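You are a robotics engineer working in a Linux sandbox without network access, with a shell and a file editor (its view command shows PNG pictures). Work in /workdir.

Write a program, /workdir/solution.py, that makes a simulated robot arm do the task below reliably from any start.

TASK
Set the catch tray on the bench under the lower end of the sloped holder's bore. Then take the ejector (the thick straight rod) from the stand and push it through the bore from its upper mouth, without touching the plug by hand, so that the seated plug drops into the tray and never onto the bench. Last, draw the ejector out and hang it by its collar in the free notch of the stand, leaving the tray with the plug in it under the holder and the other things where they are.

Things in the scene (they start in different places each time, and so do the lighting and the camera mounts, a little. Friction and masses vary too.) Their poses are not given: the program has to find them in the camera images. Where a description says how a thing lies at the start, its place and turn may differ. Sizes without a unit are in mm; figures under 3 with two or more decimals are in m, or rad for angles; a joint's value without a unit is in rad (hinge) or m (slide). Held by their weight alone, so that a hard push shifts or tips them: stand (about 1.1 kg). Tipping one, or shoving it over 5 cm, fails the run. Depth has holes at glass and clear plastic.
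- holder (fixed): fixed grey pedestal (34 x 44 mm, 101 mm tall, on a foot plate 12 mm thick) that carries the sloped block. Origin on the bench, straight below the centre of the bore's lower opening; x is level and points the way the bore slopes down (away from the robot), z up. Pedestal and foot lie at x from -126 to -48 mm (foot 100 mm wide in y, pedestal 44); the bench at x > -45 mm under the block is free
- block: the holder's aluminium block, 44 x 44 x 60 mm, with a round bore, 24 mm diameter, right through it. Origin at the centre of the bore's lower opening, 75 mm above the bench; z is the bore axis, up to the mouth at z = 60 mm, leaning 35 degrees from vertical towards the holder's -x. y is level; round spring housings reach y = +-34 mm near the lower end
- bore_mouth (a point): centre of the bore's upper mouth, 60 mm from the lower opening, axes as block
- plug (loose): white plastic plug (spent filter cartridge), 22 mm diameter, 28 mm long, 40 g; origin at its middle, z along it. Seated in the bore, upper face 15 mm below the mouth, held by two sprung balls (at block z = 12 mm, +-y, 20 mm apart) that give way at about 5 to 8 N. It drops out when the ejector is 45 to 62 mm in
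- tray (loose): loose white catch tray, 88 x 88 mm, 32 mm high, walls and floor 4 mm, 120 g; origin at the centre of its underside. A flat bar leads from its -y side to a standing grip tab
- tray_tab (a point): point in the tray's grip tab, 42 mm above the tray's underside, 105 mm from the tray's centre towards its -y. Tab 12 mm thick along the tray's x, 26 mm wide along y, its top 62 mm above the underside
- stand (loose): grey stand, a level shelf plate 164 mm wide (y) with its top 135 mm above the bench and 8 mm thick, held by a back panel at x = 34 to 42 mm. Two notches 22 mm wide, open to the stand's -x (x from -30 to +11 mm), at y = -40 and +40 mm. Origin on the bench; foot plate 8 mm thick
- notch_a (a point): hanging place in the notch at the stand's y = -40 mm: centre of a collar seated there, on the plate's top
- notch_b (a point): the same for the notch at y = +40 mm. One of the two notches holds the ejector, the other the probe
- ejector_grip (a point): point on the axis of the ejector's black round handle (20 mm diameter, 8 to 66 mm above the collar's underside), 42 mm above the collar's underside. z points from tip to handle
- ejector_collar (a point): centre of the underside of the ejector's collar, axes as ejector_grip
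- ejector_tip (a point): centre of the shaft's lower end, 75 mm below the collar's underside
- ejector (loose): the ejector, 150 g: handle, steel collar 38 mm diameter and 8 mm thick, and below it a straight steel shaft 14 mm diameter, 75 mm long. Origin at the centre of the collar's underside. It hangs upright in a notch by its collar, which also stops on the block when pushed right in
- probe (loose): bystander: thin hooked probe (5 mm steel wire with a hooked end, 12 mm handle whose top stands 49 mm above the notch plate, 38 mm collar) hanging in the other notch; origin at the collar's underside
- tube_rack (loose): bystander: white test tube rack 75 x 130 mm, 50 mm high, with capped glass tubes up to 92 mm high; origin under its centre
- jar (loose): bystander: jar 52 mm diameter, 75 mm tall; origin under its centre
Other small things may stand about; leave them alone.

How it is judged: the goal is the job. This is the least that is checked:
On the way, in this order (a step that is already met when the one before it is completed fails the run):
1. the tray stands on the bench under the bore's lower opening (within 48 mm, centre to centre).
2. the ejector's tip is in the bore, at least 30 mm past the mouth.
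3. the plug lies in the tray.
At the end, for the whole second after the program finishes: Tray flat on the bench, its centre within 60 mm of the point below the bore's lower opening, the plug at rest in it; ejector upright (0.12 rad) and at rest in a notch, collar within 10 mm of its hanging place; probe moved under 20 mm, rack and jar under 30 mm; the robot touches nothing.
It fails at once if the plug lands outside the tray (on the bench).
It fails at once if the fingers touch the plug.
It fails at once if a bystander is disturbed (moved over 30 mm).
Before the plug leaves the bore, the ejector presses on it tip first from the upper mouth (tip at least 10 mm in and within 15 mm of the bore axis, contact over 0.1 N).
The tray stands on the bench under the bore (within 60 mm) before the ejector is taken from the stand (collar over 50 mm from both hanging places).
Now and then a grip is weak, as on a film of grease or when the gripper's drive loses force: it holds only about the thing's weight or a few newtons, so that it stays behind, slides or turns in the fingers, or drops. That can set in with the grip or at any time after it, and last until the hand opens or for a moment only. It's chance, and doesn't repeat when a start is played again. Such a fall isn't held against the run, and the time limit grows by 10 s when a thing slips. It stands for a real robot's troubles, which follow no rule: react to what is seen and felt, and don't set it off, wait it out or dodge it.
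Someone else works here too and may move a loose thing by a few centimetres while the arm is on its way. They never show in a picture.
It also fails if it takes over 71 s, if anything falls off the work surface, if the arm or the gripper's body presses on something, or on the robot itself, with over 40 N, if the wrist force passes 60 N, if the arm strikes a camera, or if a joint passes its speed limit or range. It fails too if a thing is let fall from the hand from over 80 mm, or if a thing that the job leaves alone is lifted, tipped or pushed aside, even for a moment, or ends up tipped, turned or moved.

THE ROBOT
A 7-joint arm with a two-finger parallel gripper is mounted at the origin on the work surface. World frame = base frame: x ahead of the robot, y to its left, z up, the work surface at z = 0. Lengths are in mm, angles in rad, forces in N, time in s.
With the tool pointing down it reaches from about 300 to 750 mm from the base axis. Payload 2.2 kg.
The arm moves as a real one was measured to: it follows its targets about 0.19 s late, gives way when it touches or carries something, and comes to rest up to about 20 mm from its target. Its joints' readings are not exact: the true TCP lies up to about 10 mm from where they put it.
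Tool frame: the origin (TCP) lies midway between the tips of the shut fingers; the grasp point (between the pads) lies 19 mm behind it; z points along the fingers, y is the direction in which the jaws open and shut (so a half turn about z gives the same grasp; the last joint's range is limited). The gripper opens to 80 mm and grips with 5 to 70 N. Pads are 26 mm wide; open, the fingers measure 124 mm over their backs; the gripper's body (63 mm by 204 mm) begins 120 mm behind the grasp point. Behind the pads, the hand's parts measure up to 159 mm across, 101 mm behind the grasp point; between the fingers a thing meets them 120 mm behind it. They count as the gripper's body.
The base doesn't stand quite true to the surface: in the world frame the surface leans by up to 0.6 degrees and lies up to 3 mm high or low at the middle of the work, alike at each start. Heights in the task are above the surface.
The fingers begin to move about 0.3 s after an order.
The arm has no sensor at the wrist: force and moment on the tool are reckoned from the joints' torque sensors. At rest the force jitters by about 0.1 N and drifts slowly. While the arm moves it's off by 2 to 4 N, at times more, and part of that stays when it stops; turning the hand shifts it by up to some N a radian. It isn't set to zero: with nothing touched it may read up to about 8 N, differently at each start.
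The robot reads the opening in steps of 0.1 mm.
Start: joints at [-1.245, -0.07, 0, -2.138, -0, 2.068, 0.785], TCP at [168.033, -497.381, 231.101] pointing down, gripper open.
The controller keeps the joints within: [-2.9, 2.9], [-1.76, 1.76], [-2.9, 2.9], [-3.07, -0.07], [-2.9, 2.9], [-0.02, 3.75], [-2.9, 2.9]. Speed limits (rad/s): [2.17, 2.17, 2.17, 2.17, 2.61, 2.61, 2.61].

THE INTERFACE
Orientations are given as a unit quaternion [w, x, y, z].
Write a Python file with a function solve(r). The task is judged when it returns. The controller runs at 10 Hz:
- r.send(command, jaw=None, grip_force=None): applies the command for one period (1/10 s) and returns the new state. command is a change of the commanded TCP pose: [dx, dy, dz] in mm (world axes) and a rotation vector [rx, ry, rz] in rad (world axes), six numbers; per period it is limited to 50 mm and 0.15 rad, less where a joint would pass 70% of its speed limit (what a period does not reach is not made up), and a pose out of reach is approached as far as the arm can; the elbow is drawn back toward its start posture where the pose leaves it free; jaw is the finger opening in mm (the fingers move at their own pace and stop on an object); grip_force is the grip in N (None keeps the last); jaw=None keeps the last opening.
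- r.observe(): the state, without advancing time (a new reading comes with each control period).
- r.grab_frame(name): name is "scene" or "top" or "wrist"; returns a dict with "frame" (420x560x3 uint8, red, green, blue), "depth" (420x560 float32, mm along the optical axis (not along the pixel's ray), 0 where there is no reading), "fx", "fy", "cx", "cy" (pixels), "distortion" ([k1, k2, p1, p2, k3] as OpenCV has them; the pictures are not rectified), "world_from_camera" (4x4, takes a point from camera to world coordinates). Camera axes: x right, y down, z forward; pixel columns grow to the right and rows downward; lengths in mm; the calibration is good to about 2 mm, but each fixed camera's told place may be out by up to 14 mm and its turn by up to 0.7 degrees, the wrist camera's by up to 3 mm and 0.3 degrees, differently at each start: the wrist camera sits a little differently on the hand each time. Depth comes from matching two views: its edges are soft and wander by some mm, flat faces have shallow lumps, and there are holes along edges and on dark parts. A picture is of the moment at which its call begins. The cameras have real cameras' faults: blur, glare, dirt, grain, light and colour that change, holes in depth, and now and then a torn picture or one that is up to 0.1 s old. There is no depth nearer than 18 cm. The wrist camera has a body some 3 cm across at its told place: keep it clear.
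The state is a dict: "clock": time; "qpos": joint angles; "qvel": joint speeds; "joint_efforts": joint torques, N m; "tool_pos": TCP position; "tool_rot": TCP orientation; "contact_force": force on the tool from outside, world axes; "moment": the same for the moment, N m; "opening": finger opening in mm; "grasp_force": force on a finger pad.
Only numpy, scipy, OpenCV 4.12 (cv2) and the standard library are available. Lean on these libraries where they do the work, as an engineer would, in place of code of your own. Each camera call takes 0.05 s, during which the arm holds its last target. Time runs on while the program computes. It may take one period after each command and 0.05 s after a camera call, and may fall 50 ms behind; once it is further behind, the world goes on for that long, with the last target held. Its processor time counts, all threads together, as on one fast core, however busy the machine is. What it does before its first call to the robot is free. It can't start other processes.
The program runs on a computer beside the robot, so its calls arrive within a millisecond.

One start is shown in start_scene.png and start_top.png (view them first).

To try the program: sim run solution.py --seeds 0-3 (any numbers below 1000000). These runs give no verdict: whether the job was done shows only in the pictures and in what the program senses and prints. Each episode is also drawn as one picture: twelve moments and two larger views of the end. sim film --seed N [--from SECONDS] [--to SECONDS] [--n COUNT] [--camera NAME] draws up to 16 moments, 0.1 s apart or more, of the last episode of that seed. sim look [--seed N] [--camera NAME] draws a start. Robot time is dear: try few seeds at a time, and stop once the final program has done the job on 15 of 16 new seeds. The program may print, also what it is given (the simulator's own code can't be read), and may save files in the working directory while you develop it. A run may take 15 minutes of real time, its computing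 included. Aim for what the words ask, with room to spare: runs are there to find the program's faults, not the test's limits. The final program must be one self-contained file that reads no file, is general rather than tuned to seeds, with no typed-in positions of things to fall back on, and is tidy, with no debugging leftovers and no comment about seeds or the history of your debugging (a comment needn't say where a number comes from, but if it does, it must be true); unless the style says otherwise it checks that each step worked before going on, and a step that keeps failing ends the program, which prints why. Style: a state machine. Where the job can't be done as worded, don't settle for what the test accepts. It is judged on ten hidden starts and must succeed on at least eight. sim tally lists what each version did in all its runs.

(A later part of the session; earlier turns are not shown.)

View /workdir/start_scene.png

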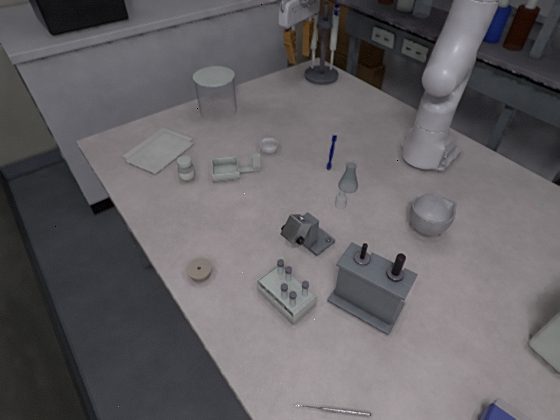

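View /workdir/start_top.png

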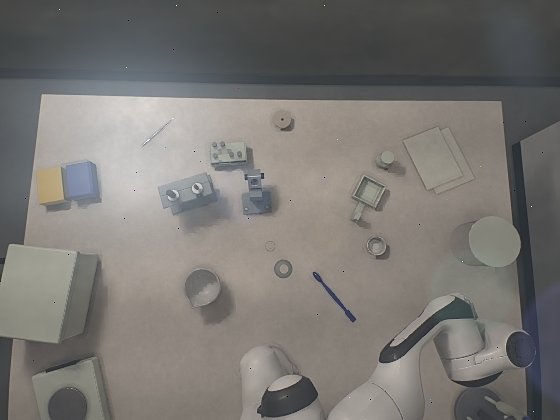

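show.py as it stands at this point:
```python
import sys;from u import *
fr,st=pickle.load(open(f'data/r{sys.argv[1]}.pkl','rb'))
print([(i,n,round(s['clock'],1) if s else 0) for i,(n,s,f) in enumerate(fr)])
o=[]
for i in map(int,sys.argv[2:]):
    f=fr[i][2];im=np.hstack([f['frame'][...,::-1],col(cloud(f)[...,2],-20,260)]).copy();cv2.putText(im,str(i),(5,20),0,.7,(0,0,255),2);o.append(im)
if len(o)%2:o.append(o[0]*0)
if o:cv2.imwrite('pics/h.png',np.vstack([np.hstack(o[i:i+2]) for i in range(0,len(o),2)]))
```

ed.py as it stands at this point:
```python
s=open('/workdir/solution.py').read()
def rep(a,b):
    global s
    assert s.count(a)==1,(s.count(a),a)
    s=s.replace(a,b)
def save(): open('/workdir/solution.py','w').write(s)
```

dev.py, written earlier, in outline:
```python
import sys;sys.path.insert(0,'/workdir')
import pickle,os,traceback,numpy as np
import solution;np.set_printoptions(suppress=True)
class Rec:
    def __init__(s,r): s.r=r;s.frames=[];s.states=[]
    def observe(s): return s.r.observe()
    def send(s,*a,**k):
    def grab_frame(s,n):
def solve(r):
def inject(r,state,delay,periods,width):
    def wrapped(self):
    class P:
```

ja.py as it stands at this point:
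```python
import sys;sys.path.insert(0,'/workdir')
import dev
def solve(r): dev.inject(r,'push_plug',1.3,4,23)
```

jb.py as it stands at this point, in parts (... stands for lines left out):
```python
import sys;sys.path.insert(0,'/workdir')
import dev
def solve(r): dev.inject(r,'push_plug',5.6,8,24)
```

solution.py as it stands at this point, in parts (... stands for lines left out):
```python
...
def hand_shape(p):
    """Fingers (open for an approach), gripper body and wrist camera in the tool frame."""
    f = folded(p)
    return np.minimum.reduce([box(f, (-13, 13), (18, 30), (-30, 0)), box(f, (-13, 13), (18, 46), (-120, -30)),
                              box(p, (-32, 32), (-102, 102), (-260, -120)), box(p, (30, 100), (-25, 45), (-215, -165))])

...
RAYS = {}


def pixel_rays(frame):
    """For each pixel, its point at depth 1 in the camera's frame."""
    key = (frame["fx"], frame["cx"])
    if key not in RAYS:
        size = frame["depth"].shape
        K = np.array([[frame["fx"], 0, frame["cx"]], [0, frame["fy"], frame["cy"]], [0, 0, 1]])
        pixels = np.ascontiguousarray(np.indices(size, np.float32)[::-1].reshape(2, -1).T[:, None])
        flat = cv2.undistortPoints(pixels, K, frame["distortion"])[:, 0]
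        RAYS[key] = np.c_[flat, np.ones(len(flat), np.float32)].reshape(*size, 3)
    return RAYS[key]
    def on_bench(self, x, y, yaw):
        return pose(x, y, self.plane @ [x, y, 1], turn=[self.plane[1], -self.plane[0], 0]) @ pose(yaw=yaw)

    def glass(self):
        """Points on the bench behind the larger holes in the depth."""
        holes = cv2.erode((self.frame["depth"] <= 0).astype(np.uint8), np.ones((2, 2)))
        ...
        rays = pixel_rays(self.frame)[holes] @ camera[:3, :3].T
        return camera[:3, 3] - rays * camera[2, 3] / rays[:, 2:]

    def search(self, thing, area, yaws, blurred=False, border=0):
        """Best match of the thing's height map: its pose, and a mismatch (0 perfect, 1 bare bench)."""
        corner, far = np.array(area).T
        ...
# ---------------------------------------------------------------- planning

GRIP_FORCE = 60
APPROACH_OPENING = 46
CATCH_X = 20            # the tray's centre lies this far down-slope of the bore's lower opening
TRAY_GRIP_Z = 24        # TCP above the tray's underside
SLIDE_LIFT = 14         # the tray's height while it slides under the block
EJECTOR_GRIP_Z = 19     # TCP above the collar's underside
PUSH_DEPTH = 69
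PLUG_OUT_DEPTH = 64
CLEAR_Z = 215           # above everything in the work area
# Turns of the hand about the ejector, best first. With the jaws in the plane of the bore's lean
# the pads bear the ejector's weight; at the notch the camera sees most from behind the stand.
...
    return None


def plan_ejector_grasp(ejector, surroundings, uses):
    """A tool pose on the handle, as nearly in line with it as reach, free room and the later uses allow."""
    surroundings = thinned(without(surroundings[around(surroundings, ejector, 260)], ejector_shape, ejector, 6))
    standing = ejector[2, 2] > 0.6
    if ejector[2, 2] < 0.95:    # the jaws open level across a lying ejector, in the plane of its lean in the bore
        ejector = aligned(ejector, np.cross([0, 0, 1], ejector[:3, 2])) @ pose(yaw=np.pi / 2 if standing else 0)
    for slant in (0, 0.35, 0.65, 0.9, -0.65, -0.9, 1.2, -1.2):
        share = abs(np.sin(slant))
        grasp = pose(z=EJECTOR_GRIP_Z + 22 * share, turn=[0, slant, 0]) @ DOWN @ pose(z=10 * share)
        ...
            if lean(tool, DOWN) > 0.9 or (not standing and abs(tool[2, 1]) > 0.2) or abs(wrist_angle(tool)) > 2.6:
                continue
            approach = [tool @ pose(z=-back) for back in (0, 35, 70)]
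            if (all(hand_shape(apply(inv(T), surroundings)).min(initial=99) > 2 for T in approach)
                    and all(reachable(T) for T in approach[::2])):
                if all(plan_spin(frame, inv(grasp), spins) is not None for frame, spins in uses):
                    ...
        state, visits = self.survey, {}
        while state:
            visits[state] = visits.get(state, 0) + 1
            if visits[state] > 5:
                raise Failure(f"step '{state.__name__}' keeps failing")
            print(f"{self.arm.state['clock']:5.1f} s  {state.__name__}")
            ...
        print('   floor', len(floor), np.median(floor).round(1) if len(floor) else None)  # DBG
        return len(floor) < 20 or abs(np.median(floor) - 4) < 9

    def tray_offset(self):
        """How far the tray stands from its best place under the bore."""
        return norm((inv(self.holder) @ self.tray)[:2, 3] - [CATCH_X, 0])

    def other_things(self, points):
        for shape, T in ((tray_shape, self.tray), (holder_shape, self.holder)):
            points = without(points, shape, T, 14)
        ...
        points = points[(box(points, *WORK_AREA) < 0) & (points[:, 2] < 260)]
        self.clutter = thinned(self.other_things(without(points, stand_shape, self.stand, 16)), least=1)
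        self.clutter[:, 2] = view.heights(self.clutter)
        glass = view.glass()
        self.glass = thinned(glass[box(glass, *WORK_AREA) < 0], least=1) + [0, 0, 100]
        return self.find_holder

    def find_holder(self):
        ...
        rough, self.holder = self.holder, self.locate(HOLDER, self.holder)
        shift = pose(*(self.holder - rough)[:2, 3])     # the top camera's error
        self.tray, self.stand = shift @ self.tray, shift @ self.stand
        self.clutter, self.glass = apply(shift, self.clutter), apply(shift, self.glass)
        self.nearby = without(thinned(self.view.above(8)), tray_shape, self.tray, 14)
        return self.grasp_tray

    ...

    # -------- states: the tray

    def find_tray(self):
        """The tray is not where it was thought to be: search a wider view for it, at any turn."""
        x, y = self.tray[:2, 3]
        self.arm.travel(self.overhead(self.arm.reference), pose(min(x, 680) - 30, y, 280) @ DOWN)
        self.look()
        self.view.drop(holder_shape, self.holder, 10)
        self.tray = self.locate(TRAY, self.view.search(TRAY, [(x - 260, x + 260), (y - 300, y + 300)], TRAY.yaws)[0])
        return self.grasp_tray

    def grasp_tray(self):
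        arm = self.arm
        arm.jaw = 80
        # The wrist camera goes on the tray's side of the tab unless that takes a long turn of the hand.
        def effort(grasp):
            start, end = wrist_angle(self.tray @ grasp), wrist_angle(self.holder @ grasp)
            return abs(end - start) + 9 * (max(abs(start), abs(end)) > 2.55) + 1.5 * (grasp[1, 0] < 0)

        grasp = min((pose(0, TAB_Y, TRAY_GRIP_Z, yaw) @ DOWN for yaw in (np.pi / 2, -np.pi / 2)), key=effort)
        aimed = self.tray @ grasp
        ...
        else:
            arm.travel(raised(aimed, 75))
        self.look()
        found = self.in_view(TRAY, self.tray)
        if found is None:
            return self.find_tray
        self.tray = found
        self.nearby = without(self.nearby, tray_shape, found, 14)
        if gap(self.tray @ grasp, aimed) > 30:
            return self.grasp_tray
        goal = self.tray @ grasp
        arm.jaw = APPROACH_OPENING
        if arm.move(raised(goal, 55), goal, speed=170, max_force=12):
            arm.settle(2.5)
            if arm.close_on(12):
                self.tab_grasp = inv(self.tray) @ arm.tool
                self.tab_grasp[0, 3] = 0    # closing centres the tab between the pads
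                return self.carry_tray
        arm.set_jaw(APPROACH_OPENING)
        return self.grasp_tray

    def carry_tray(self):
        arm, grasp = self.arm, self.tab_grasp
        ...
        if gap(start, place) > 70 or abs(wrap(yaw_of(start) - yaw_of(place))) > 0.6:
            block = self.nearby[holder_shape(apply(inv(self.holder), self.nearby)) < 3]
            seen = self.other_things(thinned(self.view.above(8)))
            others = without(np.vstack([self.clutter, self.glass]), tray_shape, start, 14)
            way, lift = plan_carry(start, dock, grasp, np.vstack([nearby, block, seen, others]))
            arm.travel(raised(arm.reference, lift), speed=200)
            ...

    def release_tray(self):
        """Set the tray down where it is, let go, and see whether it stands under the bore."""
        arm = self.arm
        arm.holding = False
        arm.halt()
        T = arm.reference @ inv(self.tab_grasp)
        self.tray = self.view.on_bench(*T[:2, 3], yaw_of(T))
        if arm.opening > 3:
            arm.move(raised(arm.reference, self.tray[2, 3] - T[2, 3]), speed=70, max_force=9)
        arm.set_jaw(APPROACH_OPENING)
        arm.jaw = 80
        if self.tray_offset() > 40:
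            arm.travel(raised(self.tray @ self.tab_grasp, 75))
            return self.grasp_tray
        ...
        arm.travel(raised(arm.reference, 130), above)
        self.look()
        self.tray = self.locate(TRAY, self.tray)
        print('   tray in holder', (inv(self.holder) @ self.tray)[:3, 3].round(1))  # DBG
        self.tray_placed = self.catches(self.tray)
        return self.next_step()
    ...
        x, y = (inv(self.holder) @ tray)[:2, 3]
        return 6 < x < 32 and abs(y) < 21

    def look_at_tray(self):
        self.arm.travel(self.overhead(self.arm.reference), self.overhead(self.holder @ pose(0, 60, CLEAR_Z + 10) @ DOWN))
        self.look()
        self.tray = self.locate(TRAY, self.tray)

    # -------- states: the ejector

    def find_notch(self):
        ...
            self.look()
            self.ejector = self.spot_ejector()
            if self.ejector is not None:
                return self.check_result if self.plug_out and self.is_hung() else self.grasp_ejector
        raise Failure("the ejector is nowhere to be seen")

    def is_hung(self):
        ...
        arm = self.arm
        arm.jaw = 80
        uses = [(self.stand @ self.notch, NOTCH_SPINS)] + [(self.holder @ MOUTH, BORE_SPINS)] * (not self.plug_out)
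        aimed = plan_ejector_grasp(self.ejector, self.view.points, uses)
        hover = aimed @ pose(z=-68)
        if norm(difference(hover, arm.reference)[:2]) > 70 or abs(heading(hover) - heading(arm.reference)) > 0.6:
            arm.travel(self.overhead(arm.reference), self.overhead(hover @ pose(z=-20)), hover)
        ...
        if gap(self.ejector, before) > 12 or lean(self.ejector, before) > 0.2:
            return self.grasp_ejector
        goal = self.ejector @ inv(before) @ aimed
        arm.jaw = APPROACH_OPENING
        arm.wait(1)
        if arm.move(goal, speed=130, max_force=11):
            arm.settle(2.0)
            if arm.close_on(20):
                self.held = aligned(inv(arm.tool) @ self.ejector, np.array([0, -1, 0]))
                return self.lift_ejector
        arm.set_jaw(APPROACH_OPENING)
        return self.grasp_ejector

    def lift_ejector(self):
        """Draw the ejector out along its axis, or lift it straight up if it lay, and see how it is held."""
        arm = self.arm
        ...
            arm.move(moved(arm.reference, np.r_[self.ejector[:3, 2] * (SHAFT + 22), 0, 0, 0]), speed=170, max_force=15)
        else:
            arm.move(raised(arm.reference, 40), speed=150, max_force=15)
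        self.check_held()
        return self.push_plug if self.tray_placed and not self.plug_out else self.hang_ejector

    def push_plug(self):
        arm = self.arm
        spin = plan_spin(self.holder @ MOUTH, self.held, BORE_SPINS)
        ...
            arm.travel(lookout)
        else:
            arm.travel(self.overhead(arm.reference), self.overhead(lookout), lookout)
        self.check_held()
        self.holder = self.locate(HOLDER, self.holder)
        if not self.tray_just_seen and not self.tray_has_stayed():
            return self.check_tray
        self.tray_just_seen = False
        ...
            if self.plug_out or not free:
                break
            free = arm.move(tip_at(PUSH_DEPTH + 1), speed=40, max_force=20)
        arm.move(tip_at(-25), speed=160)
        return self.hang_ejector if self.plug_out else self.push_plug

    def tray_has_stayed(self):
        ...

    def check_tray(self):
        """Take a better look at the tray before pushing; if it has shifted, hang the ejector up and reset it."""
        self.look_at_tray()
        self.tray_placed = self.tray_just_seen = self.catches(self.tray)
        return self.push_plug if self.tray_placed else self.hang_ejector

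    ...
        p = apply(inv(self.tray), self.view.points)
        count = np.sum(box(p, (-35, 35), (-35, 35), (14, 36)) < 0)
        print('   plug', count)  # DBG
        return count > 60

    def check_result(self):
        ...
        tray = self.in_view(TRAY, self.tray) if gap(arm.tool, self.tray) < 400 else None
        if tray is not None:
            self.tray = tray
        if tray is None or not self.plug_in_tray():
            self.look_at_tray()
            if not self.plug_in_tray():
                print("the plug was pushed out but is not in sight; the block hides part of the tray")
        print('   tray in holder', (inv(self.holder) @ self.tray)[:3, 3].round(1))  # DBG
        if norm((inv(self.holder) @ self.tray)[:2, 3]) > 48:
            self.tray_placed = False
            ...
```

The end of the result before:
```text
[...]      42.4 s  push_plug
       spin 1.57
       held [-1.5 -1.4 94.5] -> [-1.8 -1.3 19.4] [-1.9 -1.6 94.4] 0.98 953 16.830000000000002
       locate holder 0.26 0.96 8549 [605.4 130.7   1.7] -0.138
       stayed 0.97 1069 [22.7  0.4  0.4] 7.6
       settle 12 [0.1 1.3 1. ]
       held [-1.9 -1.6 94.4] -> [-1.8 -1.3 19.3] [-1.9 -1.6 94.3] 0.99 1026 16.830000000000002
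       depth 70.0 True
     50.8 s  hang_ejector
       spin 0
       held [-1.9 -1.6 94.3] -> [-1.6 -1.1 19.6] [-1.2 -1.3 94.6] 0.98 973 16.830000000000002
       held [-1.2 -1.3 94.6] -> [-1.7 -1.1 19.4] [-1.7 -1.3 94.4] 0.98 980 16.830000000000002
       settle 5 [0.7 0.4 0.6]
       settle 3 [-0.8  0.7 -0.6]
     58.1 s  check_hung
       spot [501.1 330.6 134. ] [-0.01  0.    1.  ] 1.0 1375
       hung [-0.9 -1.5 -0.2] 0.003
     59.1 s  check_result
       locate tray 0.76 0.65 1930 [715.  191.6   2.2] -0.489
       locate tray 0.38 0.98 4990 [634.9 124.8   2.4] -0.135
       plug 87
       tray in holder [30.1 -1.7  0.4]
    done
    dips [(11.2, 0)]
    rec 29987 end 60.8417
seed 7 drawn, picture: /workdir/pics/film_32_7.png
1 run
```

View /workdir/pics/film_30_3.png

```bash
cd /workdir; python3 show.py 33407 8 9 10 11; cp pics/h.png pics/w.png; python3 - <<'E'
import pickle
fr,st=pickle.load(open('data/r33407.pkl','rb'))
for s in st:
    if 30.5<s['clock']<32.6:print(round(s['clock'],1),s['tool_pos'].round(),s['contact_force'].round(),s['opening'])
print(len(pickle.load(open('data/r32091.pkl','rb'))[0]))
E
python3 show.py 32091 -1 -2; cp pics/h.png pics/p.png;python3 show.py 29987 4 5
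```

View /workdir/pics/w.png

View /workdir/pics/p.png

View /workdir/pics/h.png

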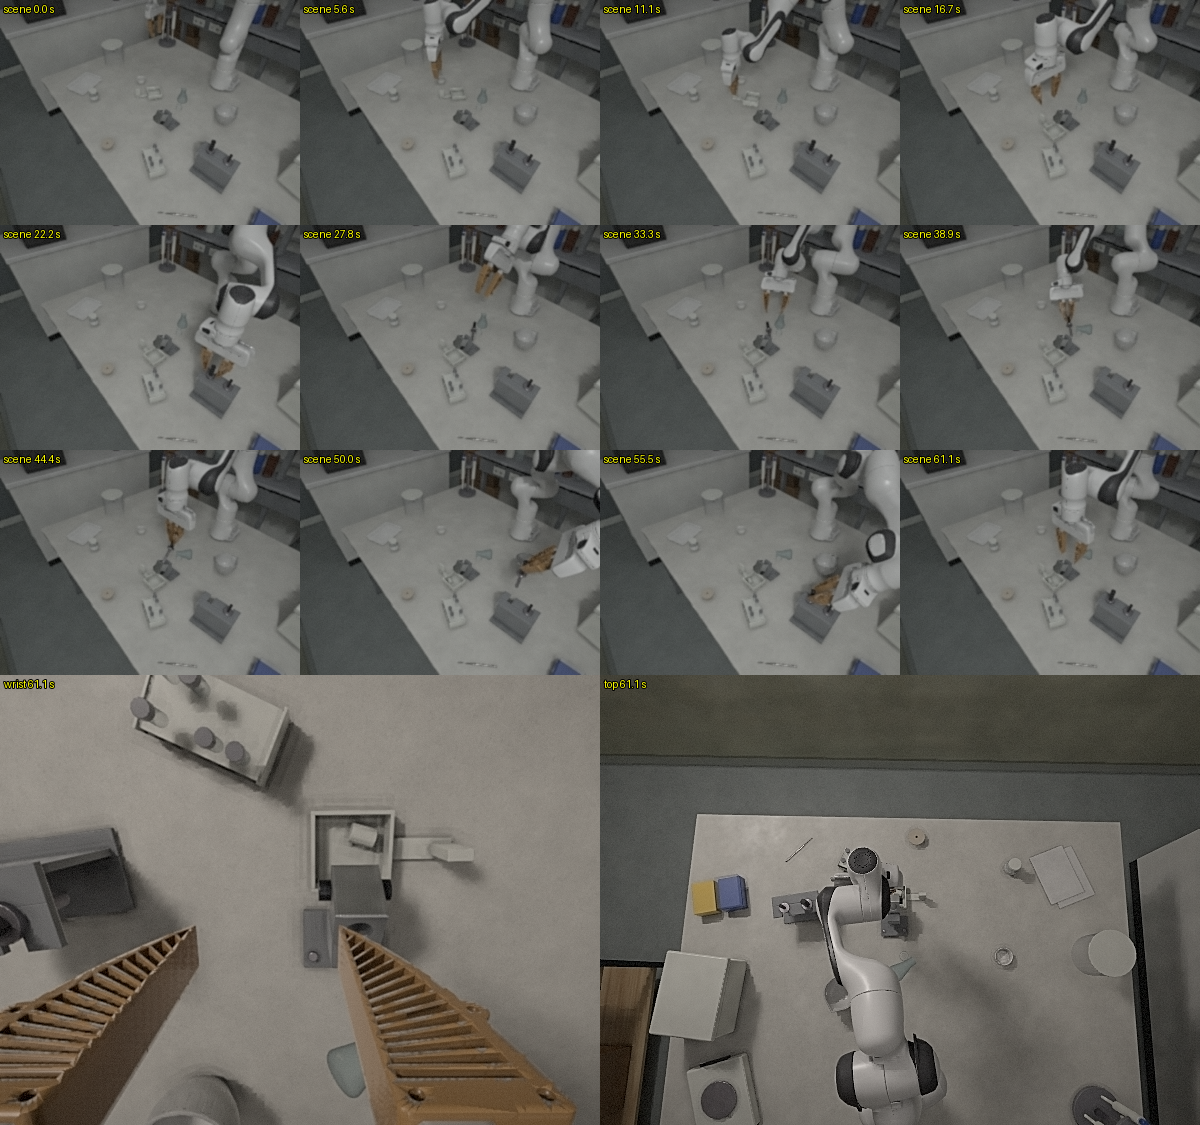

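```text
[(0, 'top', 0), (1, 'wrist', 3.5), (2, 'wrist', 6.8), (3, 'wrist', 10.3), (4, 'wrist', 12.3), (5, 'wrist', 16.3), (6, 'wrist', 19.3), (7, 'wrist', 20.5), (8, 'wrist', 24.1), (9, 'wrist', 28.3), (10, 'wrist', 31.0), (11, 'wrist', 33.2), (12, 'wrist', 34.7), (13, 'wrist', 38.8), (14, 'wrist', 41.9), (15, 'wrist', 46.4), (16, 'wrist', 50.6), (17, 'wrist', 52.0), (18, 'wrist', 56.6), (19, 'wrist', 59.6)]
30.5 [374. -74.  90.] [-4.  2. 21.] 80.07000000000001
30.6 [374. -75.  90.] [-4.  4. 22.] 80.07000000000001
30.7 [374. -75.  90.] [-3.  3. 24.] 80.07000000000001
30.8 [374. -76.  90.] [-4.  3. 25.] 80.07000000000001
30.9 [374. -76.  90.] [-4.  3. 26.] 80.07000000000001
31.0 [374. -76.  90.] [-4.  2. 24.] 80.07000000000001
31.2 [374. -75.  90.] [-3.  1. 23.] 80.07000000000001
31.3 [374. -75.  90.] [-4.  2. 22.] 80.07000000000001
31.4 [374. -75.  90.] [-4.  1. 24.] 80.07000000000001
31.5 [374. -73.  89.] [-7.  1. 34.] 73.848
31.6 [379. -69.  89.] [-7. -2. 31.] 64.36200000000001
31.7 [384. -65.  91.] [0. 1. 2.] 54.366
31.8 [383. -67.  92.] [-1. -1.  1.] 47.226
31.9 [381. -73.  92.] [0. 1. 3.] 46.104
32.0 [379. -76.  93.] [2. 2. 1.] 46.002
32.1 [379. -75.  92.] [1. 2. 0.] 46.002
32.2 [378. -73.  92.] [0. 1. 1.] 46.002
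32.3 [378. -72.  92.] [-1. -0.  0.] 46.002
32.4 [378. -72.  92.] [-1. -1.  1.] 46.002
32.5 [377. -73.  92.] [-1. -0.  3.] 46.002
32.6 [375. -76.  92.] [1. 1. 8.] 46.002
16
[(0, 'top', 0), (1, 'wrist', 3.5), (2, 'wrist', 5.7), (3, 'wrist', 9.2), (4, 'wrist', 12.8), (5, 'wrist', 16.9), (6, 'wrist', 19.9), (7, 'wrist', 21.0), (8, 'wrist', 24.9), (9, 'wrist', 27.8), (10, 'wrist', 32.8), (11, 'wrist', 33.8), (12, 'wrist', 36.9), (13, 'wrist', 38.3), (14, 'wrist', 43.3), (15, 'wrist', 45.0)]
[(0, 'top', 0), (1, 'wrist', 3.9), (2, 'wrist', 6.6), (3, 'wrist', 10.4), (4, 'wrist', 17.9), (5, 'wrist', 21.6), (6, 'wrist', 23.5), (7, 'wrist', 27.4), (8, 'wrist', 30.5), (9, 'wrist', 34.6), (10, 'wrist', 37.6), (11, 'wrist', 38.7), (12, 'wrist', 42.4), (13, 'wrist', 45.4), (14, 'wrist', 49.8), (15, 'wrist', 53.1), (16, 'wrist', 54.4), (17, 'wrist', 59.1), (18, 'wrist', 60.8)]
```

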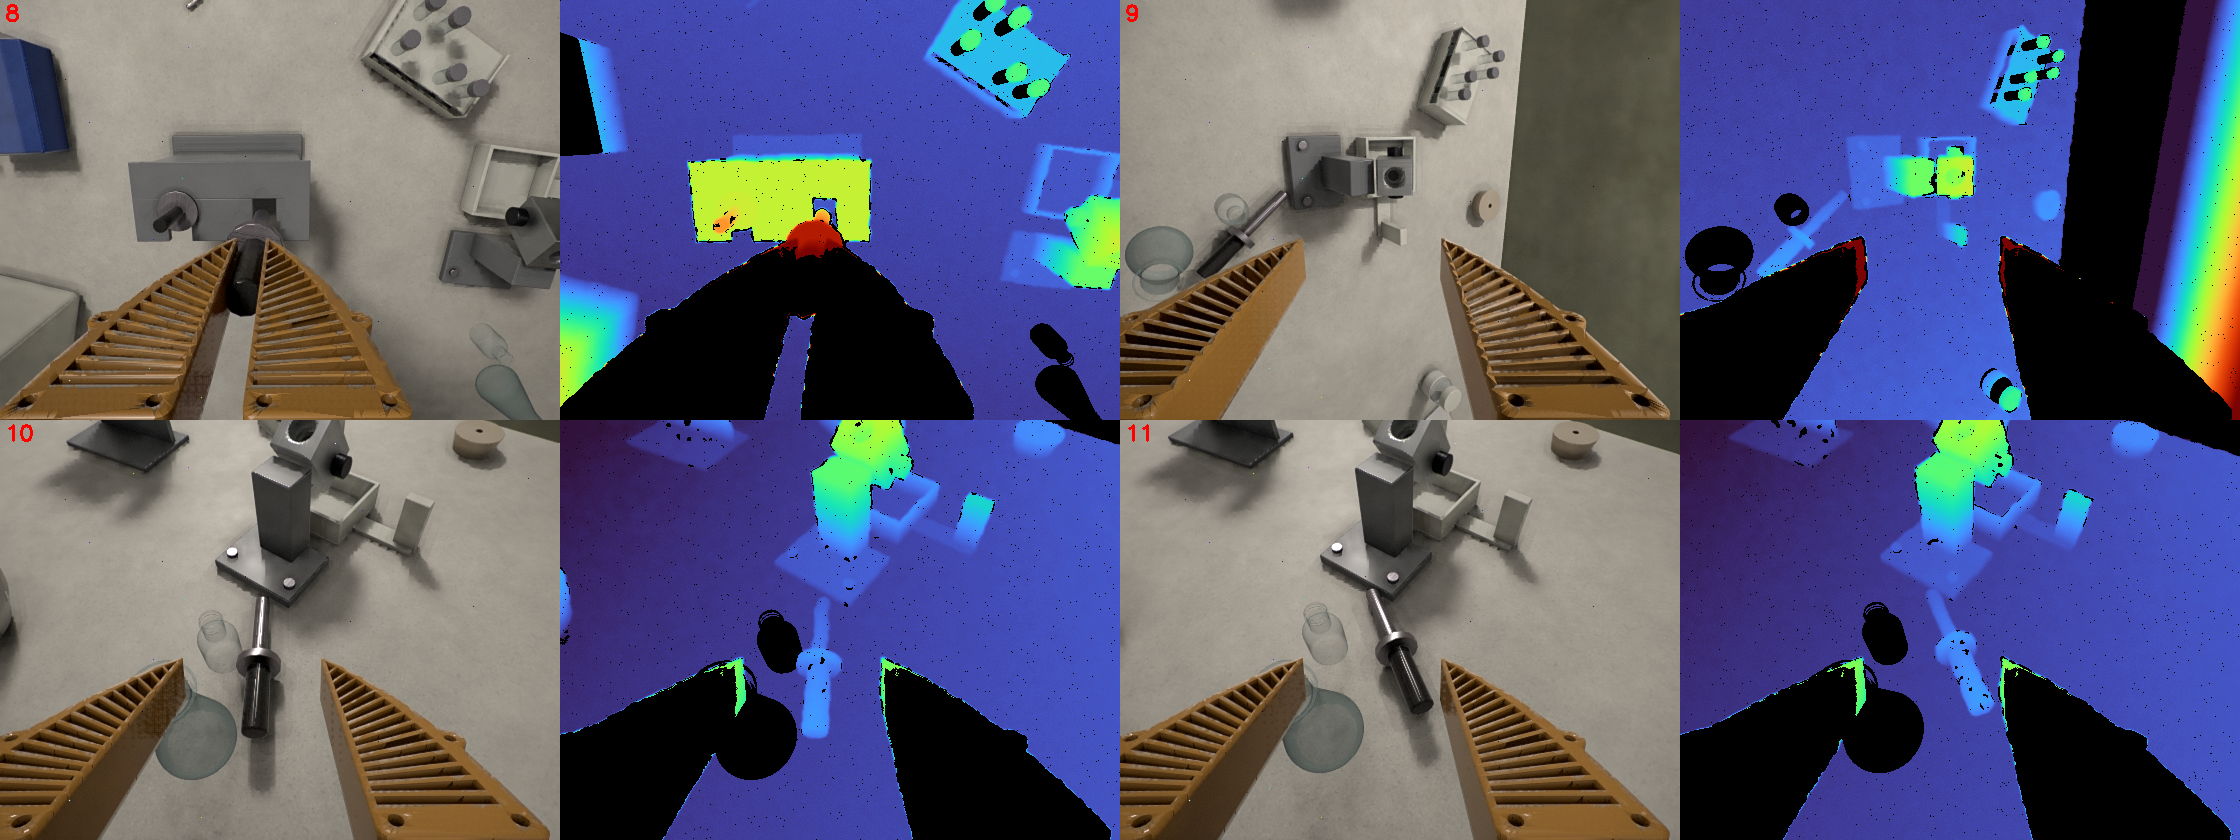

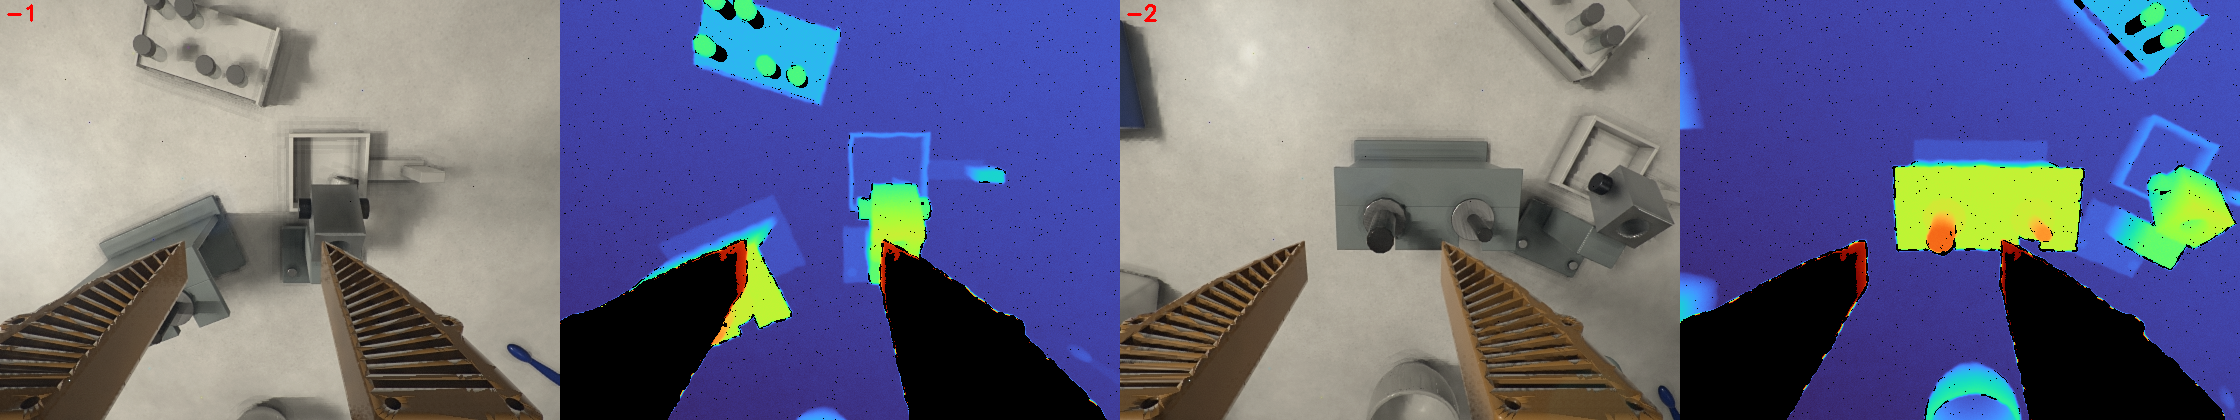

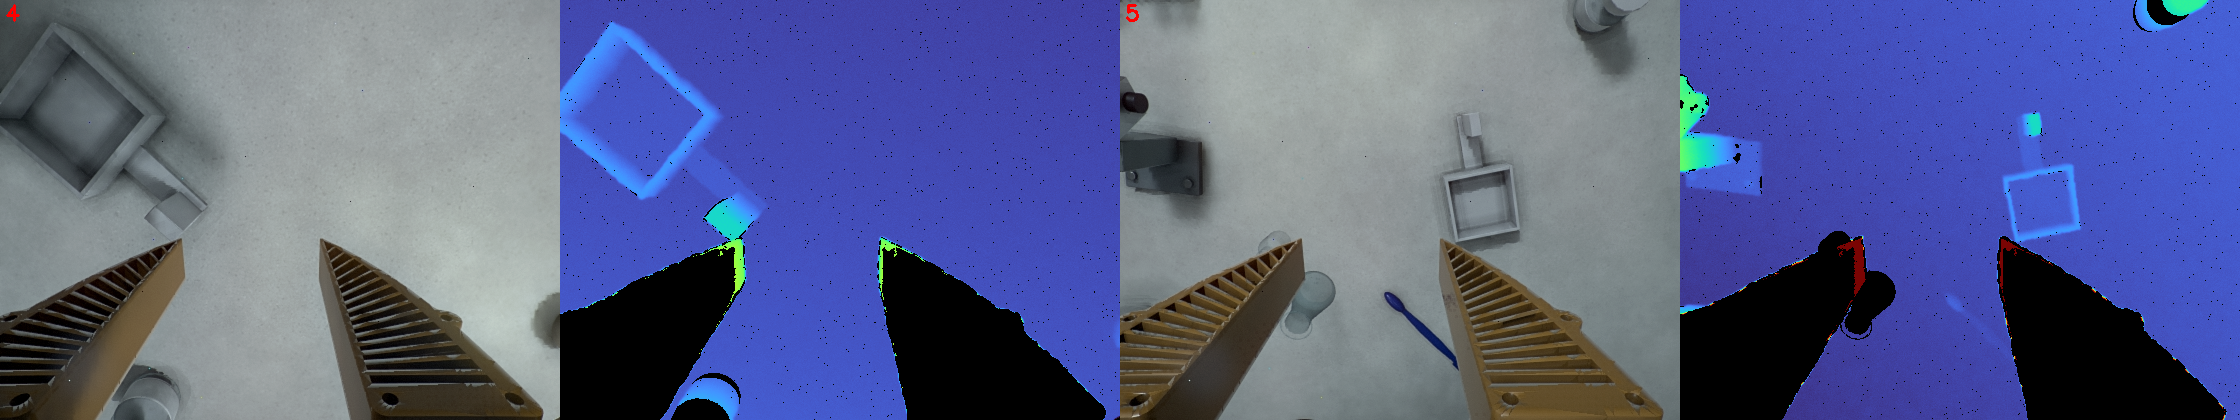

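```bash
cd /workdir; python3 - <<'E'
from ed import *
import ed
def span(a,b,new):
    i=ed.s.index(a);j=ed.s.index(b,i);ed.s=ed.s[:i]+new+ed.s[j:]
rep('''def pixel_rays(frame):''','''def camera_matrix(frame):
    return np.array([[frame["fx"], 0, frame["cx"]], [0, frame["fy"], frame["cy"]], [0, 0, 1]])


def pixel_rays(frame):''')
rep('''        K = np.array([[frame["fx"], 0, frame["cx"]], [0, frame["fy"], frame["cy"]], [0, 0, 1]])
''','')
rep("undistortPoints(pixels, K,","undistortPoints(pixels, camera_matrix(frame),")
span("    def glass(self):","    def search(",'''    def holes(self):
        """Mask of the larger holes in the depth, a little widened."""
        holes = cv2.erode((self.frame["depth"] <= 0).astype(np.uint8), np.ones((3, 3)))
        return cv2.dilate(holes, np.ones((7, 7))) > 0

    def glass(self):
        """Columns of points that stand on the bench behind the holes: glass may be there."""
        camera = self.frame["world_from_camera"]
        rays = pixel_rays(self.frame)[self.holes()] @ camera[:3, :3].T
        feet = camera[:3, 3] - rays * camera[2, 3] / rays[:, 2:]
        feet = thinned(feet[box(feet, *WORK_AREA) < 0], least=1)
        return np.vstack([feet + [0, 0, z] for z in range(10, GLASS_HEIGHT + 1, 10)])

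    def carve(self, points):
        """The points, without those that this picture shows to be empty space."""
        depth = self.frame["depth"]
        p = apply(inv(self.frame["world_from_camera"]), points)
        ahead = np.flatnonzero(np.hypot(p[:, 0], p[:, 1]) < p[:, 2])
        if not len(ahead):
            return points
        pixels = cv2.projectPoints(p[ahead], np.zeros(3), np.zeros(3), camera_matrix(self.frame), self.frame["distortion"])
        u, v = np.rint(pixels[0][:, 0]).astype(int).T
        inside = (u >= 0) & (u < depth.shape[1]) & (v >= 0) & (v < depth.shape[0])
        ahead, u, v = ahead[inside], u[inside], v[inside]
        empty = ~self.holes()[v, u] & (cv2.medianBlur(depth, 3)[v, u] > p[ahead, 2] - 5)
        return np.delete(points, ahead[empty], 0)

''')
rep("RAYS = {}","GLASS_HEIGHT = 120\nRAYS = {}")
rep("""        glass = view.glass()
        self.glass = thinned(glass[box(glass, *WORK_AREA) < 0], least=1) + [0, 0, 100]
""","        self.glass = view.glass()\n")
rep("apply(shift, self.clutter), apply(shift, self.glass)\n","apply(shift, self.clutter), self.view.carve(apply(shift, self.glass))\n        print('   glass', len(self.glass))  # DBG\n")
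rep("np.vstack([self.clutter, self.glass])","np.vstack([self.clutter, self.view.carve(self.glass)])")
rep("box(f, (-13, 13), (18, 30), (-30, 0)), box(f, (-13, 13), (18, 46), (-120, -30)),","box(f, (-13, 13), (20, 30), (-30, 0)), box(f, (-13, 13), (20, 44), (-120, -30)),")
# grasp planning
rep("def plan_ejector_grasp(ejector, surroundings, uses):","def plan_ejector_grasp(ejector, hand, obstacles, uses):")
rep("""    surroundings = thinned(without(surroundings[around(surroundings, ejector, 260)], ejector_shape, ejector, 6))
""","""    obstacles = without(obstacles[around(obstacles, ejector, 260)], ejector_shape, ejector, 6)
""")
span("    if ejector[2, 2] < 0.95:","    for slant in","""    # The jaws open level across a lying ejector; otherwise the hand turns as little as it can.
    ejector = aligned(ejector, -hand[:3, 1] if standing else np.cross([0, 0, 1], ejector[:3, 2]))
""")
rep("hand_shape(apply(inv(T), surroundings))","hand_shape(apply(inv(T), obstacles))")
rep("(0, 0.35, 0.65, 0.9, -0.65, -0.9, 1.2, -1.2)","(0, 0.35, 0.65, 0.9, 1.15, 1.4, -0.65, -0.9, -1.15, -1.4)")
rep("""        aimed = plan_ejector_grasp(self.ejector, self.view.points, uses)
""","""        self.glass = self.view.carve(self.glass)
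        seen = thinned(self.view.points[around(self.view.points, self.ejector, 260)], least=3)
        aimed = plan_ejector_grasp(self.ejector, arm.reference, np.vstack([seen, self.glass, self.clutter]), uses)
""")
rep("""        arm = self.arm
        arm.jaw = 80
        uses =""","""        arm = self.arm
        arm.jaw = HANDLE + JAW_ROOM
        uses =""")
rep("""        arm.jaw = APPROACH_OPENING
        arm.wait(1)
""","")
rep("""                return self.lift_ejector
        arm.set_jaw(APPROACH_OPENING)""","""                return self.lift_ejector
        arm.set_jaw(HANDLE + JAW_ROOM)""")
rep("arm.close_on(20)","arm.close_on(HANDLE)");rep("arm.close_on(12)","arm.close_on(TAB)")
rep("APPROACH_OPENING = 46\n","TAB, HANDLE = 12, 20    # thicknesses gripped\nJAW_ROOM = 26           # how much wider the jaws stand on an approach\n")
rep("        arm.jaw = APPROACH_OPENING\n        if arm.move(raised(goal","        arm.jaw = TAB + JAW_ROOM\n        if arm.move(raised(goal")
rep("        arm.set_jaw(APPROACH_OPENING)\n        return self.grasp_tray","        arm.set_jaw(TAB + JAW_ROOM)\n        return self.grasp_tray")
rep("        arm.set_jaw(APPROACH_OPENING)\n        self.held = None","        arm.set_jaw(HANDLE + JAW_ROOM)\n        self.held = None")
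# tray
span("        arm.set_jaw(APPROACH_OPENING)\n        arm.jaw = 80\n        if self.tray_offset","        print('   tray in holder'","""        arm.set_jaw(TAB + JAW_ROOM)
        arm.travel(raised(arm.reference, 130), self.tray @ pose(0, 40, 170) @ self.tab_grasp)
        self.look()
        if not self.spot_tray():
            return self.find_tray
""")
span("    def tray_offset","    def other_things",'''    def spot_tray(self):
        """Update the tray's pose from the latest picture, searching widely if it is not about where it was."""
        found = self.in_view(TRAY, self.tray)
        if found is None:
            area = [(c - 280, c + 280) for c in self.tray[:2, 3]]
            found = self.view.locate(TRAY, self.view.search(TRAY, area, TRAY.yaws)[0])
        if found is not None:
            self.tray = found
        return found is not None

''')
span("    def find_tray","    def grasp_tray",'''    def find_tray(self):
        """The tray is not where it was thought to be: take a wider view."""
        self.arm.jaw = 80
        self.arm.travel(self.overhead(self.arm.reference), raised(self.overhead(self.arm.reference), 90))
        self.look()
        return self.grasp_tray if self.spot_tray() else self.find_tray_from_above

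''')
rep("""        self.arm.travel(self.overhead(self.arm.reference), raised(self.overhead(self.arm.reference), 90))
        self.look()
        return self.grasp_tray if self.spot_tray() else self.find_tray_from_above
""","""        x, y = self.tray[:2, 3]
        self.arm.travel(self.overhead(self.arm.reference), pose(min(x, 680) - 30, y, 280) @ DOWN)
        self.look()
        return self.grasp_tray if self.spot_tray() else self.find_tray
""")
rep("""        found = self.in_view(TRAY, self.tray)
        if found is None:
            return self.find_tray
        self.tray = found
        self.nearby = without(self.nearby, tray_shape, found, 14)
        if gap(self.tray @ grasp, aimed) > 30:
            return self.grasp_tray
        goal = self.tray @ grasp
""","""        if not self.spot_tray():
            return self.find_tray
        self.nearby = without(self.nearby, tray_shape, self.tray, 14)
        goal = self.tray @ grasp
        if gap(goal, aimed) > 30 or abs(heading(goal) - heading(aimed)) > 0.4:
            return self.grasp_tray
""")
rep("""            return abs(end - start) + 9 * (max(abs(start), abs(end)) > 2.55) + 1.5 * (grasp[1, 0] < 0)
""","""            turning = abs(start - wrist_angle(arm.reference)) + abs(end - start)
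            return turning + 20 * (max(abs(start), abs(end)) > 2.55) + 1.5 * (grasp[1, 0] < 0)

""".rstrip(' ').replace("\n\n","\n"))
rep("""        arm.jaw = 80
        # The wrist""","""        arm.jaw = 80

        # The wrist""")
span("    def look_at_tray","    # -------- states: the ejector",'''    def look_at_tray(self, x, y):
        """Locate the tray with the TCP above this place in the holder's frame."""
        arm = self.arm
        arm.travel(self.overhead(arm.reference), self.overhead(self.holder @ pose(x, y, CLEAR_Z) @ DOWN))
        self.look()
        self.tray = self.locate(TRAY, self.tray)

''')
rep("        self.look_at_tray()\n        self.tray_placed","        self.look_at_tray(-10, 50)\n        self.tray_placed")
rep("            self.look_at_tray()\n","            self.look_at_tray(45, 15)\n")
rep("return count > 60","return count > 25")
rep("""        if tray is None or not self.plug_in_tray():
""","""        if tray is None or not self.plug_in_tray():
            if arm.state["clock"] > TIME_LIMIT - 6:
                print("no time is left for a closer look at the tray")
                return None
""")
rep("CLEAR_Z = 215","TIME_LIMIT = 71\nCLEAR_Z = 215")
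# ejector
rep("""                return self.check_result if self.plug_out and self.is_hung() else self.grasp_ejector
""","""                wanted = self.tray_placed and not self.plug_out
                return self.grasp_ejector if wanted or not self.is_hung() else self.next_step()
""")
span("    def lift_ejector","        return self.push_plug if self.tray_placed and not",'''    def draw_out(self, opening):
        """Draw the ejector out along the z axis of an opening until its tip is seen to be clear."""
        arm = self.arm
        for _ in range(3):
            clear = apply(inv(opening) @ arm.reference @ self.held, TIP)[2]
            if clear > 10:
                return
            arm.move(moved(arm.reference, np.r_[opening[:3, 2] * (24 - clear), 0, 0, 0]), speed=170, max_force=18)
            self.check_held()
        raise Failure("the ejector does not come free")

    def lift_ejector(self):
        """Draw the ejector out of the notch or the bore, or lift it straight up if it lies."""
        if self.ejector[2, 2] > 0.6:
            self.draw_out(self.ejector)
        else:
            self.arm.travel(raised(self.arm.reference, 40), speed=150)
            self.check_held()
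''')
rep("        arm.move(tip_at(-25), speed=160)\n","        self.draw_out(self.holder @ MOUTH)\n")
rep("""        self.check_held()
        for _ in range(3):
            self.stand = self.locate(STAND, self.stand)
            aimed""","""        self.check_held()
        self.stand = self.locate(STAND, self.stand)
        for _ in range(3):
            aimed""")
rep("visits[state] > 5","visits[state] > 6")
save()
E
grep -n APPROACH solution.py
mk(){ printf "import sys;sys.path.insert(0,'/workdir')\nimport dev\ndef solve(r): dev.inject(r,'$2',$3,$4,$5)\n" > $1.py; }
mk jb push_plug 7.3 10 26; mk jd hang_ejector 1.0 4 23
sim run ja.py --seeds 3-3 > a.txt; sim run jb.py --seeds 2-2 > b.txt;  sim run jd.py --seeds 8-8 > c.txt; cat a.txt b.txt c.txt | grep -v "locate stand\|floor\|tops"
```

```text
seed 3: ran (41.06 s, 1.06 s of it while the program computed)
  peaks (forces smoothed over 0.04 s; joint_speed as a share of its limit): {'wrist_N': 7.2, 'joint_speed': 0.58}; upsets: ['tray was moved 25 mm at 1.7 s']
  printed:
      0.0 s  survey
       [([426.0, -210.0], 1.02, 0.27), ([602.0, 38.0], 0.12, 0.06), ([562.0, 378.0], 0.24, 0.2)]
      0.0 s  find_holder
       locate holder 0.11 0.95 6524 [606.4  39.4   1.7] 0.078
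       glass 2480
      3.5 s  grasp_tray
       locate tray 0.26 0.98 10720 [ 411.1 -194.1    1.2] 1.108
       settle 7 [ 2.1 -0.4 -1.8]
       closed 9.792 60.0
      8.3 s  carry_tray
       place 0.0 48.2 [20. -0.] -0.0
       carry 38 38 -1.03
     12.3 s  release_tray
       locate tray 0.35 0.99 4951 [628.7  40.2   1.9] 0.076
       tray in holder [22.3 -1.  -0.1]
     15.4 s  find_notch
     18.7 s  grasp_ejector
       grasp 0 0
       spot [575.  344.  134.1] [-0.01 -0.    1.  ] 1.0 1902
       settle 6 [-0.8  1.7  1.3]
       closed 16.830000000000002 60.0
     22.1 s  lift_ejector
       held [-0.9 -1.8 94.1] -> [-1.1 -0.6 19. ] [-1.2 -0.9 94. ] 0.97 987 16.830000000000002
     23.3 s  push_plug
       spin 1.57
    INJECTED 24.925
     25.6 s  find_ejector
       spot [576.4 345.3 134.3] [-0.02  0.01  1.  ] 0.0 0
       spot [533.   35.6 177.3] [-0.58 -0.04  0.81] 0.0 23
       spot lying [472.   84.8  19.5] [-0.27  0.96 -0.02] 0.96 1526
     27.4 s  grasp_ejector
       grasp 1.4 3.141592653589793
       spot [576.4 345.3 134.3] [-0.02  0.01  1.  ] 0.0 0
       spot [570.3  38.  125.3] [-0.58 -0.04  0.81] 0.0 0
       spot lying [476.3  86.9  18.7] [-0.27  0.96 -0.  ] 0.98 4260
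       settle 10 [ 1.6 -1.   0.3]
       closed 16.32 59.9
     34.9 s  lift_ejector
       held [112.    1.3  10.6] -> [37.6  0.1 -2.5] [111.2   0.2  11.7] 0.99 660 16.32
     36.0 s  push_plug
       spin 0.008407346410207683
       held [111.2   0.2  11.7] -> [37.7 -0.  -2.8] [111.5   0.1  10.8] 0.98 434 16.32
       locate holder 0.8 0.0 3 [572.4 -38.6  -1.1] 0.558
       locate holder 0.8 0.0 2 [564.4 -26.6  -1.1] 0.678
       locate holder 0.8 0.0 4 [560.4  45.4  -0.8] 0.438
    giving up: the holder is not where it was expected
    dips [(25.0, 0)]
    rec 33407 end 39.7083
seed 3 drawn, picture: /workdir/pics/film_33_3.png
1 run
seed 2: ran (59.83 s, 1.78 s of it while the program computed)
  peaks (forces smoothed over 0.04 s; joint_speed as a share of its limit): {'wrist_N': 4.36, 'joint_speed': 0.66}; upsets: ['tray was moved 19 mm at 4.9 s']
  printed:
      0.0 s  survey
       [([558.0, -290.0], 2.19, 0.39), ([606.0, 58.0], -0.24, 0.07), ([558.0, 266.0], 0.12, 0.2)]
      0.0 s  find_holder
       locate holder 0.13 0.95 6153 [603.8  47.4  -0.5] -0.229
       glass 2421
      3.5 s  grasp_tray
       locate tray 0.25 0.99 10654 [ 565.1 -317.5    2.5] 2.28
       settle 7 [ 0.3  2.3 -0.1]
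       closed 9.792 60.0
      8.0 s  carry_tray
       place 0.0 43.2 [20.  0.] 0.0
       carry 38 38 -2.51
     13.7 s  release_tray
       locate tray 0.36 0.99 5197 [626.2  40.9  -0.2] -0.242
       tray in holder [23.3 -1.3 -0.2]
     16.8 s  find_notch
     19.8 s  grasp_ejector
       grasp 0 0
       spot [544.4 295.6 132.3] [-0.01  0.01  1.  ] 1.0 1848
       settle 10 [ 0.7  1.6 -0.3]
       closed 16.932 60.0
     23.7 s  lift_ejector
       held [-0.8 -1.9 94.2] -> [-0.7 -0.  19.1] [-1.  -0.5 94.1] 0.97 1073 16.932
     24.9 s  push_plug
       spin 1.57
       held [-1.  -0.5 94.1] -> [-0.8 -0.6 19. ] [-1.1 -1.  94. ] 0.98 1104 16.932
       locate holder 0.27 0.95 8746 [603.2  52.6   1.1] -0.226
       stayed 0.96 875 [22.9 -2.   0.2] 5.1
       settle 13 [-0.1  0.1  0.5]
       held [-1.1 -1.  94. ] -> [-0.8 -0.6 19. ] [-1.1 -1.  94. ] 0.99 1208 16.932
       depth 69.8 True
    INJECTED 33.1167
     33.8 s  find_ejector
       spot [538.6 298.8 132.9] [-0.01  0.01  1.  ] 0.0 0
       spot [564.4  63.8 122.1] [-0.56  0.13  0.82] 0.99 716
     35.0 s  grasp_ejector
       grasp 0 0
       spot [554.9 220.2 138.1] [-0.03  0.02  1.  ] 0.86 1151
     36.3 s  grasp_ejector
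       grasp 0 0.8
       spot [547.5 292.4 132.5] [-0.02  0.01  1.  ] 0.0 0
       spot [563.7  63.3 131.3] [-0.57  0.14  0.81] 0.0 27
       spot lying [599.   57.4  68.9] [0.02 0.11 0.99] 0.61 204
     38.8 s  find_ejector
       spot [548.8 293.2 132.5] [-0.02  0.01  1.  ] 0.0 2
       spot [565.9  61.9 131.8] [-0.59  0.09  0.81] 0.87 531
     40.1 s  grasp_ejector
       grasp 0 0
       spot [538.  297.8 132.9] [-0.01  0.01  1.  ] 0.0 0
       spot [564.8  62.5 122.4] [-0.56  0.14  0.82] 1.0 1622
       settle 14 [ 0.4  0.1 -0.5]
       closed 16.830000000000002 60.0
     45.5 s  lift_ejector
       held [-1.   0.7 94.7] -> [ 0.8 -0.4 20.2] [ 0.5 -0.5 95.2] 0.98 1186 16.830000000000002
     46.9 s  hang_ejector
       spin 0
       held [ 0.5 -0.5 95.2] -> [ 0.6 -0.5 20.2] [ 0.1 -0.7 95.2] 0.98 1104 16.830000000000002
       held [ 0.1 -0.7 95.2] -> [ 0.4 -0.1 20.3] [-0.  -0.2 95.3] 0.98 1168 16.830000000000002
       settle 9 [-0.6  1.4  0.5]
       settle 3 [-0.6  0.3 -0.4]
     55.4 s  check_hung
       spot [546.2 294.4 132.5] [-0.02  0.01  1.  ] 1.0 1435
       hung [-0.9 -0.4 -0.1] 0.001
     56.4 s  check_result
       locate tray 0.49 0.98 4210 [632.5  44.5   1.4] -0.23
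       plug 5
       locate tray 0.32 0.99 5381 [625.4  38.6   0.1] -0.226
       plug 234
       tray in holder [24.8 -8.6 -1.5]
    done
    dips []
    rec 32091 end 58.3833
seed 2 drawn, picture: /workdir/pics/film_34_2.png
1 run
seed 8: ran (75.4 s, 1.75 s of it while the program computed)
  peaks (forces smoothed over 0.04 s; joint_speed as a share of its limit): {'wrist_N': 7.61, 'joint_speed': 0.7}; upsets: ['tray was moved 16 mm at 5.2 s']
  printed:
      0.0 s  survey
       [([602.0, -354.0], -1.06, 0.34), ([562.0, -6.0], 0.24, 0.07), ([478.0, 318.0], 0.0, 0.19)]
      0.0 s  find_holder
       locate holder 0.13 0.96 6526 [568.8  -2.4   1.1] 0.181
       glass 1997
      3.5 s  grasp_tray
       locate tray 0.22 0.99 17276 [ 608.6 -333.2    4. ] -0.965
       settle 7 [ 1.7  1.8 -0.6]
       closed 9.792 60.0
      8.3 s  carry_tray
       place 0.0 71.7 [20. -0.] -0.0
       carry 36 36 1.15
      9.4 s  release_tray
       locate tray 0.26 0.99 7639 [ 608.1 -336.7    4.5] -0.96
       tray in holder [ -21.6 -335.8   -2.1]
     12.8 s  grasp_tray
       locate tray 0.18 0.99 17844 [ 605.6 -334.2    3.9] -0.962
       settle 11 [ 0.5  2.2 -0.1]
       closed 9.485999999999999 60.0
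     16.8 s  carry_tray
       place 0.0 71.7 [20. -0.] -0.0
       carry 36 36 1.14
     17.9 s  release_tray
       locate tray 0.24 0.98 7633 [ 607.6 -336.9    4.6] -0.966
       tray in holder [ -22.1 -336.    -2. ]
     21.2 s  grasp_tray
       locate tray 0.18 1.0 17340 [ 605.2 -334.7    3.9] -0.969
       settle 11 [ 0.9  2.1 -0. ]
       closed 9.485999999999999 60.0
     25.2 s  carry_tray
       place 0.0 71.7 [20. -0.] -0.0
       carry 36 36 1.15
     30.1 s  release_tray
       locate tray 0.34 0.99 5435 [588.2  -0.5   1. ] 0.187
       tray in holder [19.4 -1.6 -0.4]
     33.4 s  find_notch
     36.4 s  grasp_ejector
       grasp 0.35 0
       spot [483.1 362.8 130.9] [-0.01  0.    1.  ] 1.0 1966
       settle 11 [-0.7  1.3 -2.3]
       closed 14.79 60.0
     40.8 s  lift_ejector
       held [33.  -0.8 93.8] -> [ 8.6 -1.5 22.4] [32.8 -1.4 93.4] 1.0 2068 14.79
     42.0 s  push_plug
       spin -1.57
       held [32.8 -1.4 93.4] -> [ 8.6 -1.3 22.3] [33.  -1.2 93.2] 1.0 2064 14.79
       locate holder 0.28 0.96 10512 [571.8  -3.1   4.2] 0.18
       stayed 0.98 3562 [15.5 -0.6  0.4] 3.9
       settle 12 [ 1.  -1.   0.7]
       held [33.  -1.2 93.2] -> [ 8.7 -1.3 22.4] [33.  -1.2 93.3] 0.99 1803 14.79
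       depth 70.5 True
       held [33.  -1.2 93.3] -> [ 8.4 -0.8 22.4] [32.9 -0.7 93.3] 0.99 2092 14.79
     51.1 s  hang_ejector
       spin 0
    INJECTED 52.5
     53.2 s  find_ejector
       spot [485.2 365.4 131.6] [-0.02  0.    1.  ] 0.0 0
       spot [535.5  -6.5 127.7] [-0.58 -0.08  0.81] 0.0 0
       spot lying [628.3  53.4  22.1] [ 0.99  0.16 -0.01] 0.6 878
       spot lying [518.5  23.   36.3] [-0.08  0.18 -0.98] 0.57 773
       spot lying [407.2 195.2  13.8] [-0.22 -0.96  0.16] 0.94 552
     54.8 s  grasp_ejector
       grasp 0.65 3.141592653589793
       spot [476.3 306.8 127.9] [-0.03  0.02  1.  ] 0.0 10
       spot [535.5  -6.5 127.7] [-0.58 -0.08  0.81] 0.0 0
       spot lying [395.9 188.   11.8] [-0.23 -0.96  0.18] 0.99 3015
     58.3 s  grasp_ejector
       grasp 0.65 3.141592653589793
       spot [476.3 306.8 127.9] [-0.03  0.02  1.  ] 0.0 2
       spot [535.5  -6.5 127.7] [-0.58 -0.08  0.81] 0.0 0
       spot lying [395.5 188.8  12.3] [-0.23 -0.96  0.18] 0.99 3070
       settle 13 [ 1.6 -0.2 -0.9]
       closed 14.28 60.0
     62.7 s  lift_ejector
       held [63.3  0.3 80. ] -> [19.  -1.2 19.7] [62.3 -0.6 80.9] 0.99 2975 14.28
     63.8 s  hang_ejector
       spin 1.4084073464102076
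       held [62.3 -0.6 80.9] -> [19.5 -1.3 19.7] [63.4 -0.6 80.4] 0.99 3065 14.28
       held [63.4 -0.6 80.4] -> [19.4 -1.3 19.6] [63.3 -0.7 80.5] 0.99 3147 14.28
       settle 11 [-0.8 -0.7  0.9]
       settle 3 [-1.5 -0.8  0. ]
     72.6 s  check_hung
       spot [479.  361.9 132.8] [-0.  0.  1.] 1.0 2205
       hung [-3.9 -2.4 -0.3] 0.009
     73.9 s  check_result
    no time is left for a closer look at the tray
    done
    dips [(8.4, 32), (17.8, 34), (52.6, 0)]
    rec 33799 end 73.9
seed 8 drawn, picture: /workdir/pics/film_35_8.png
1 run
```

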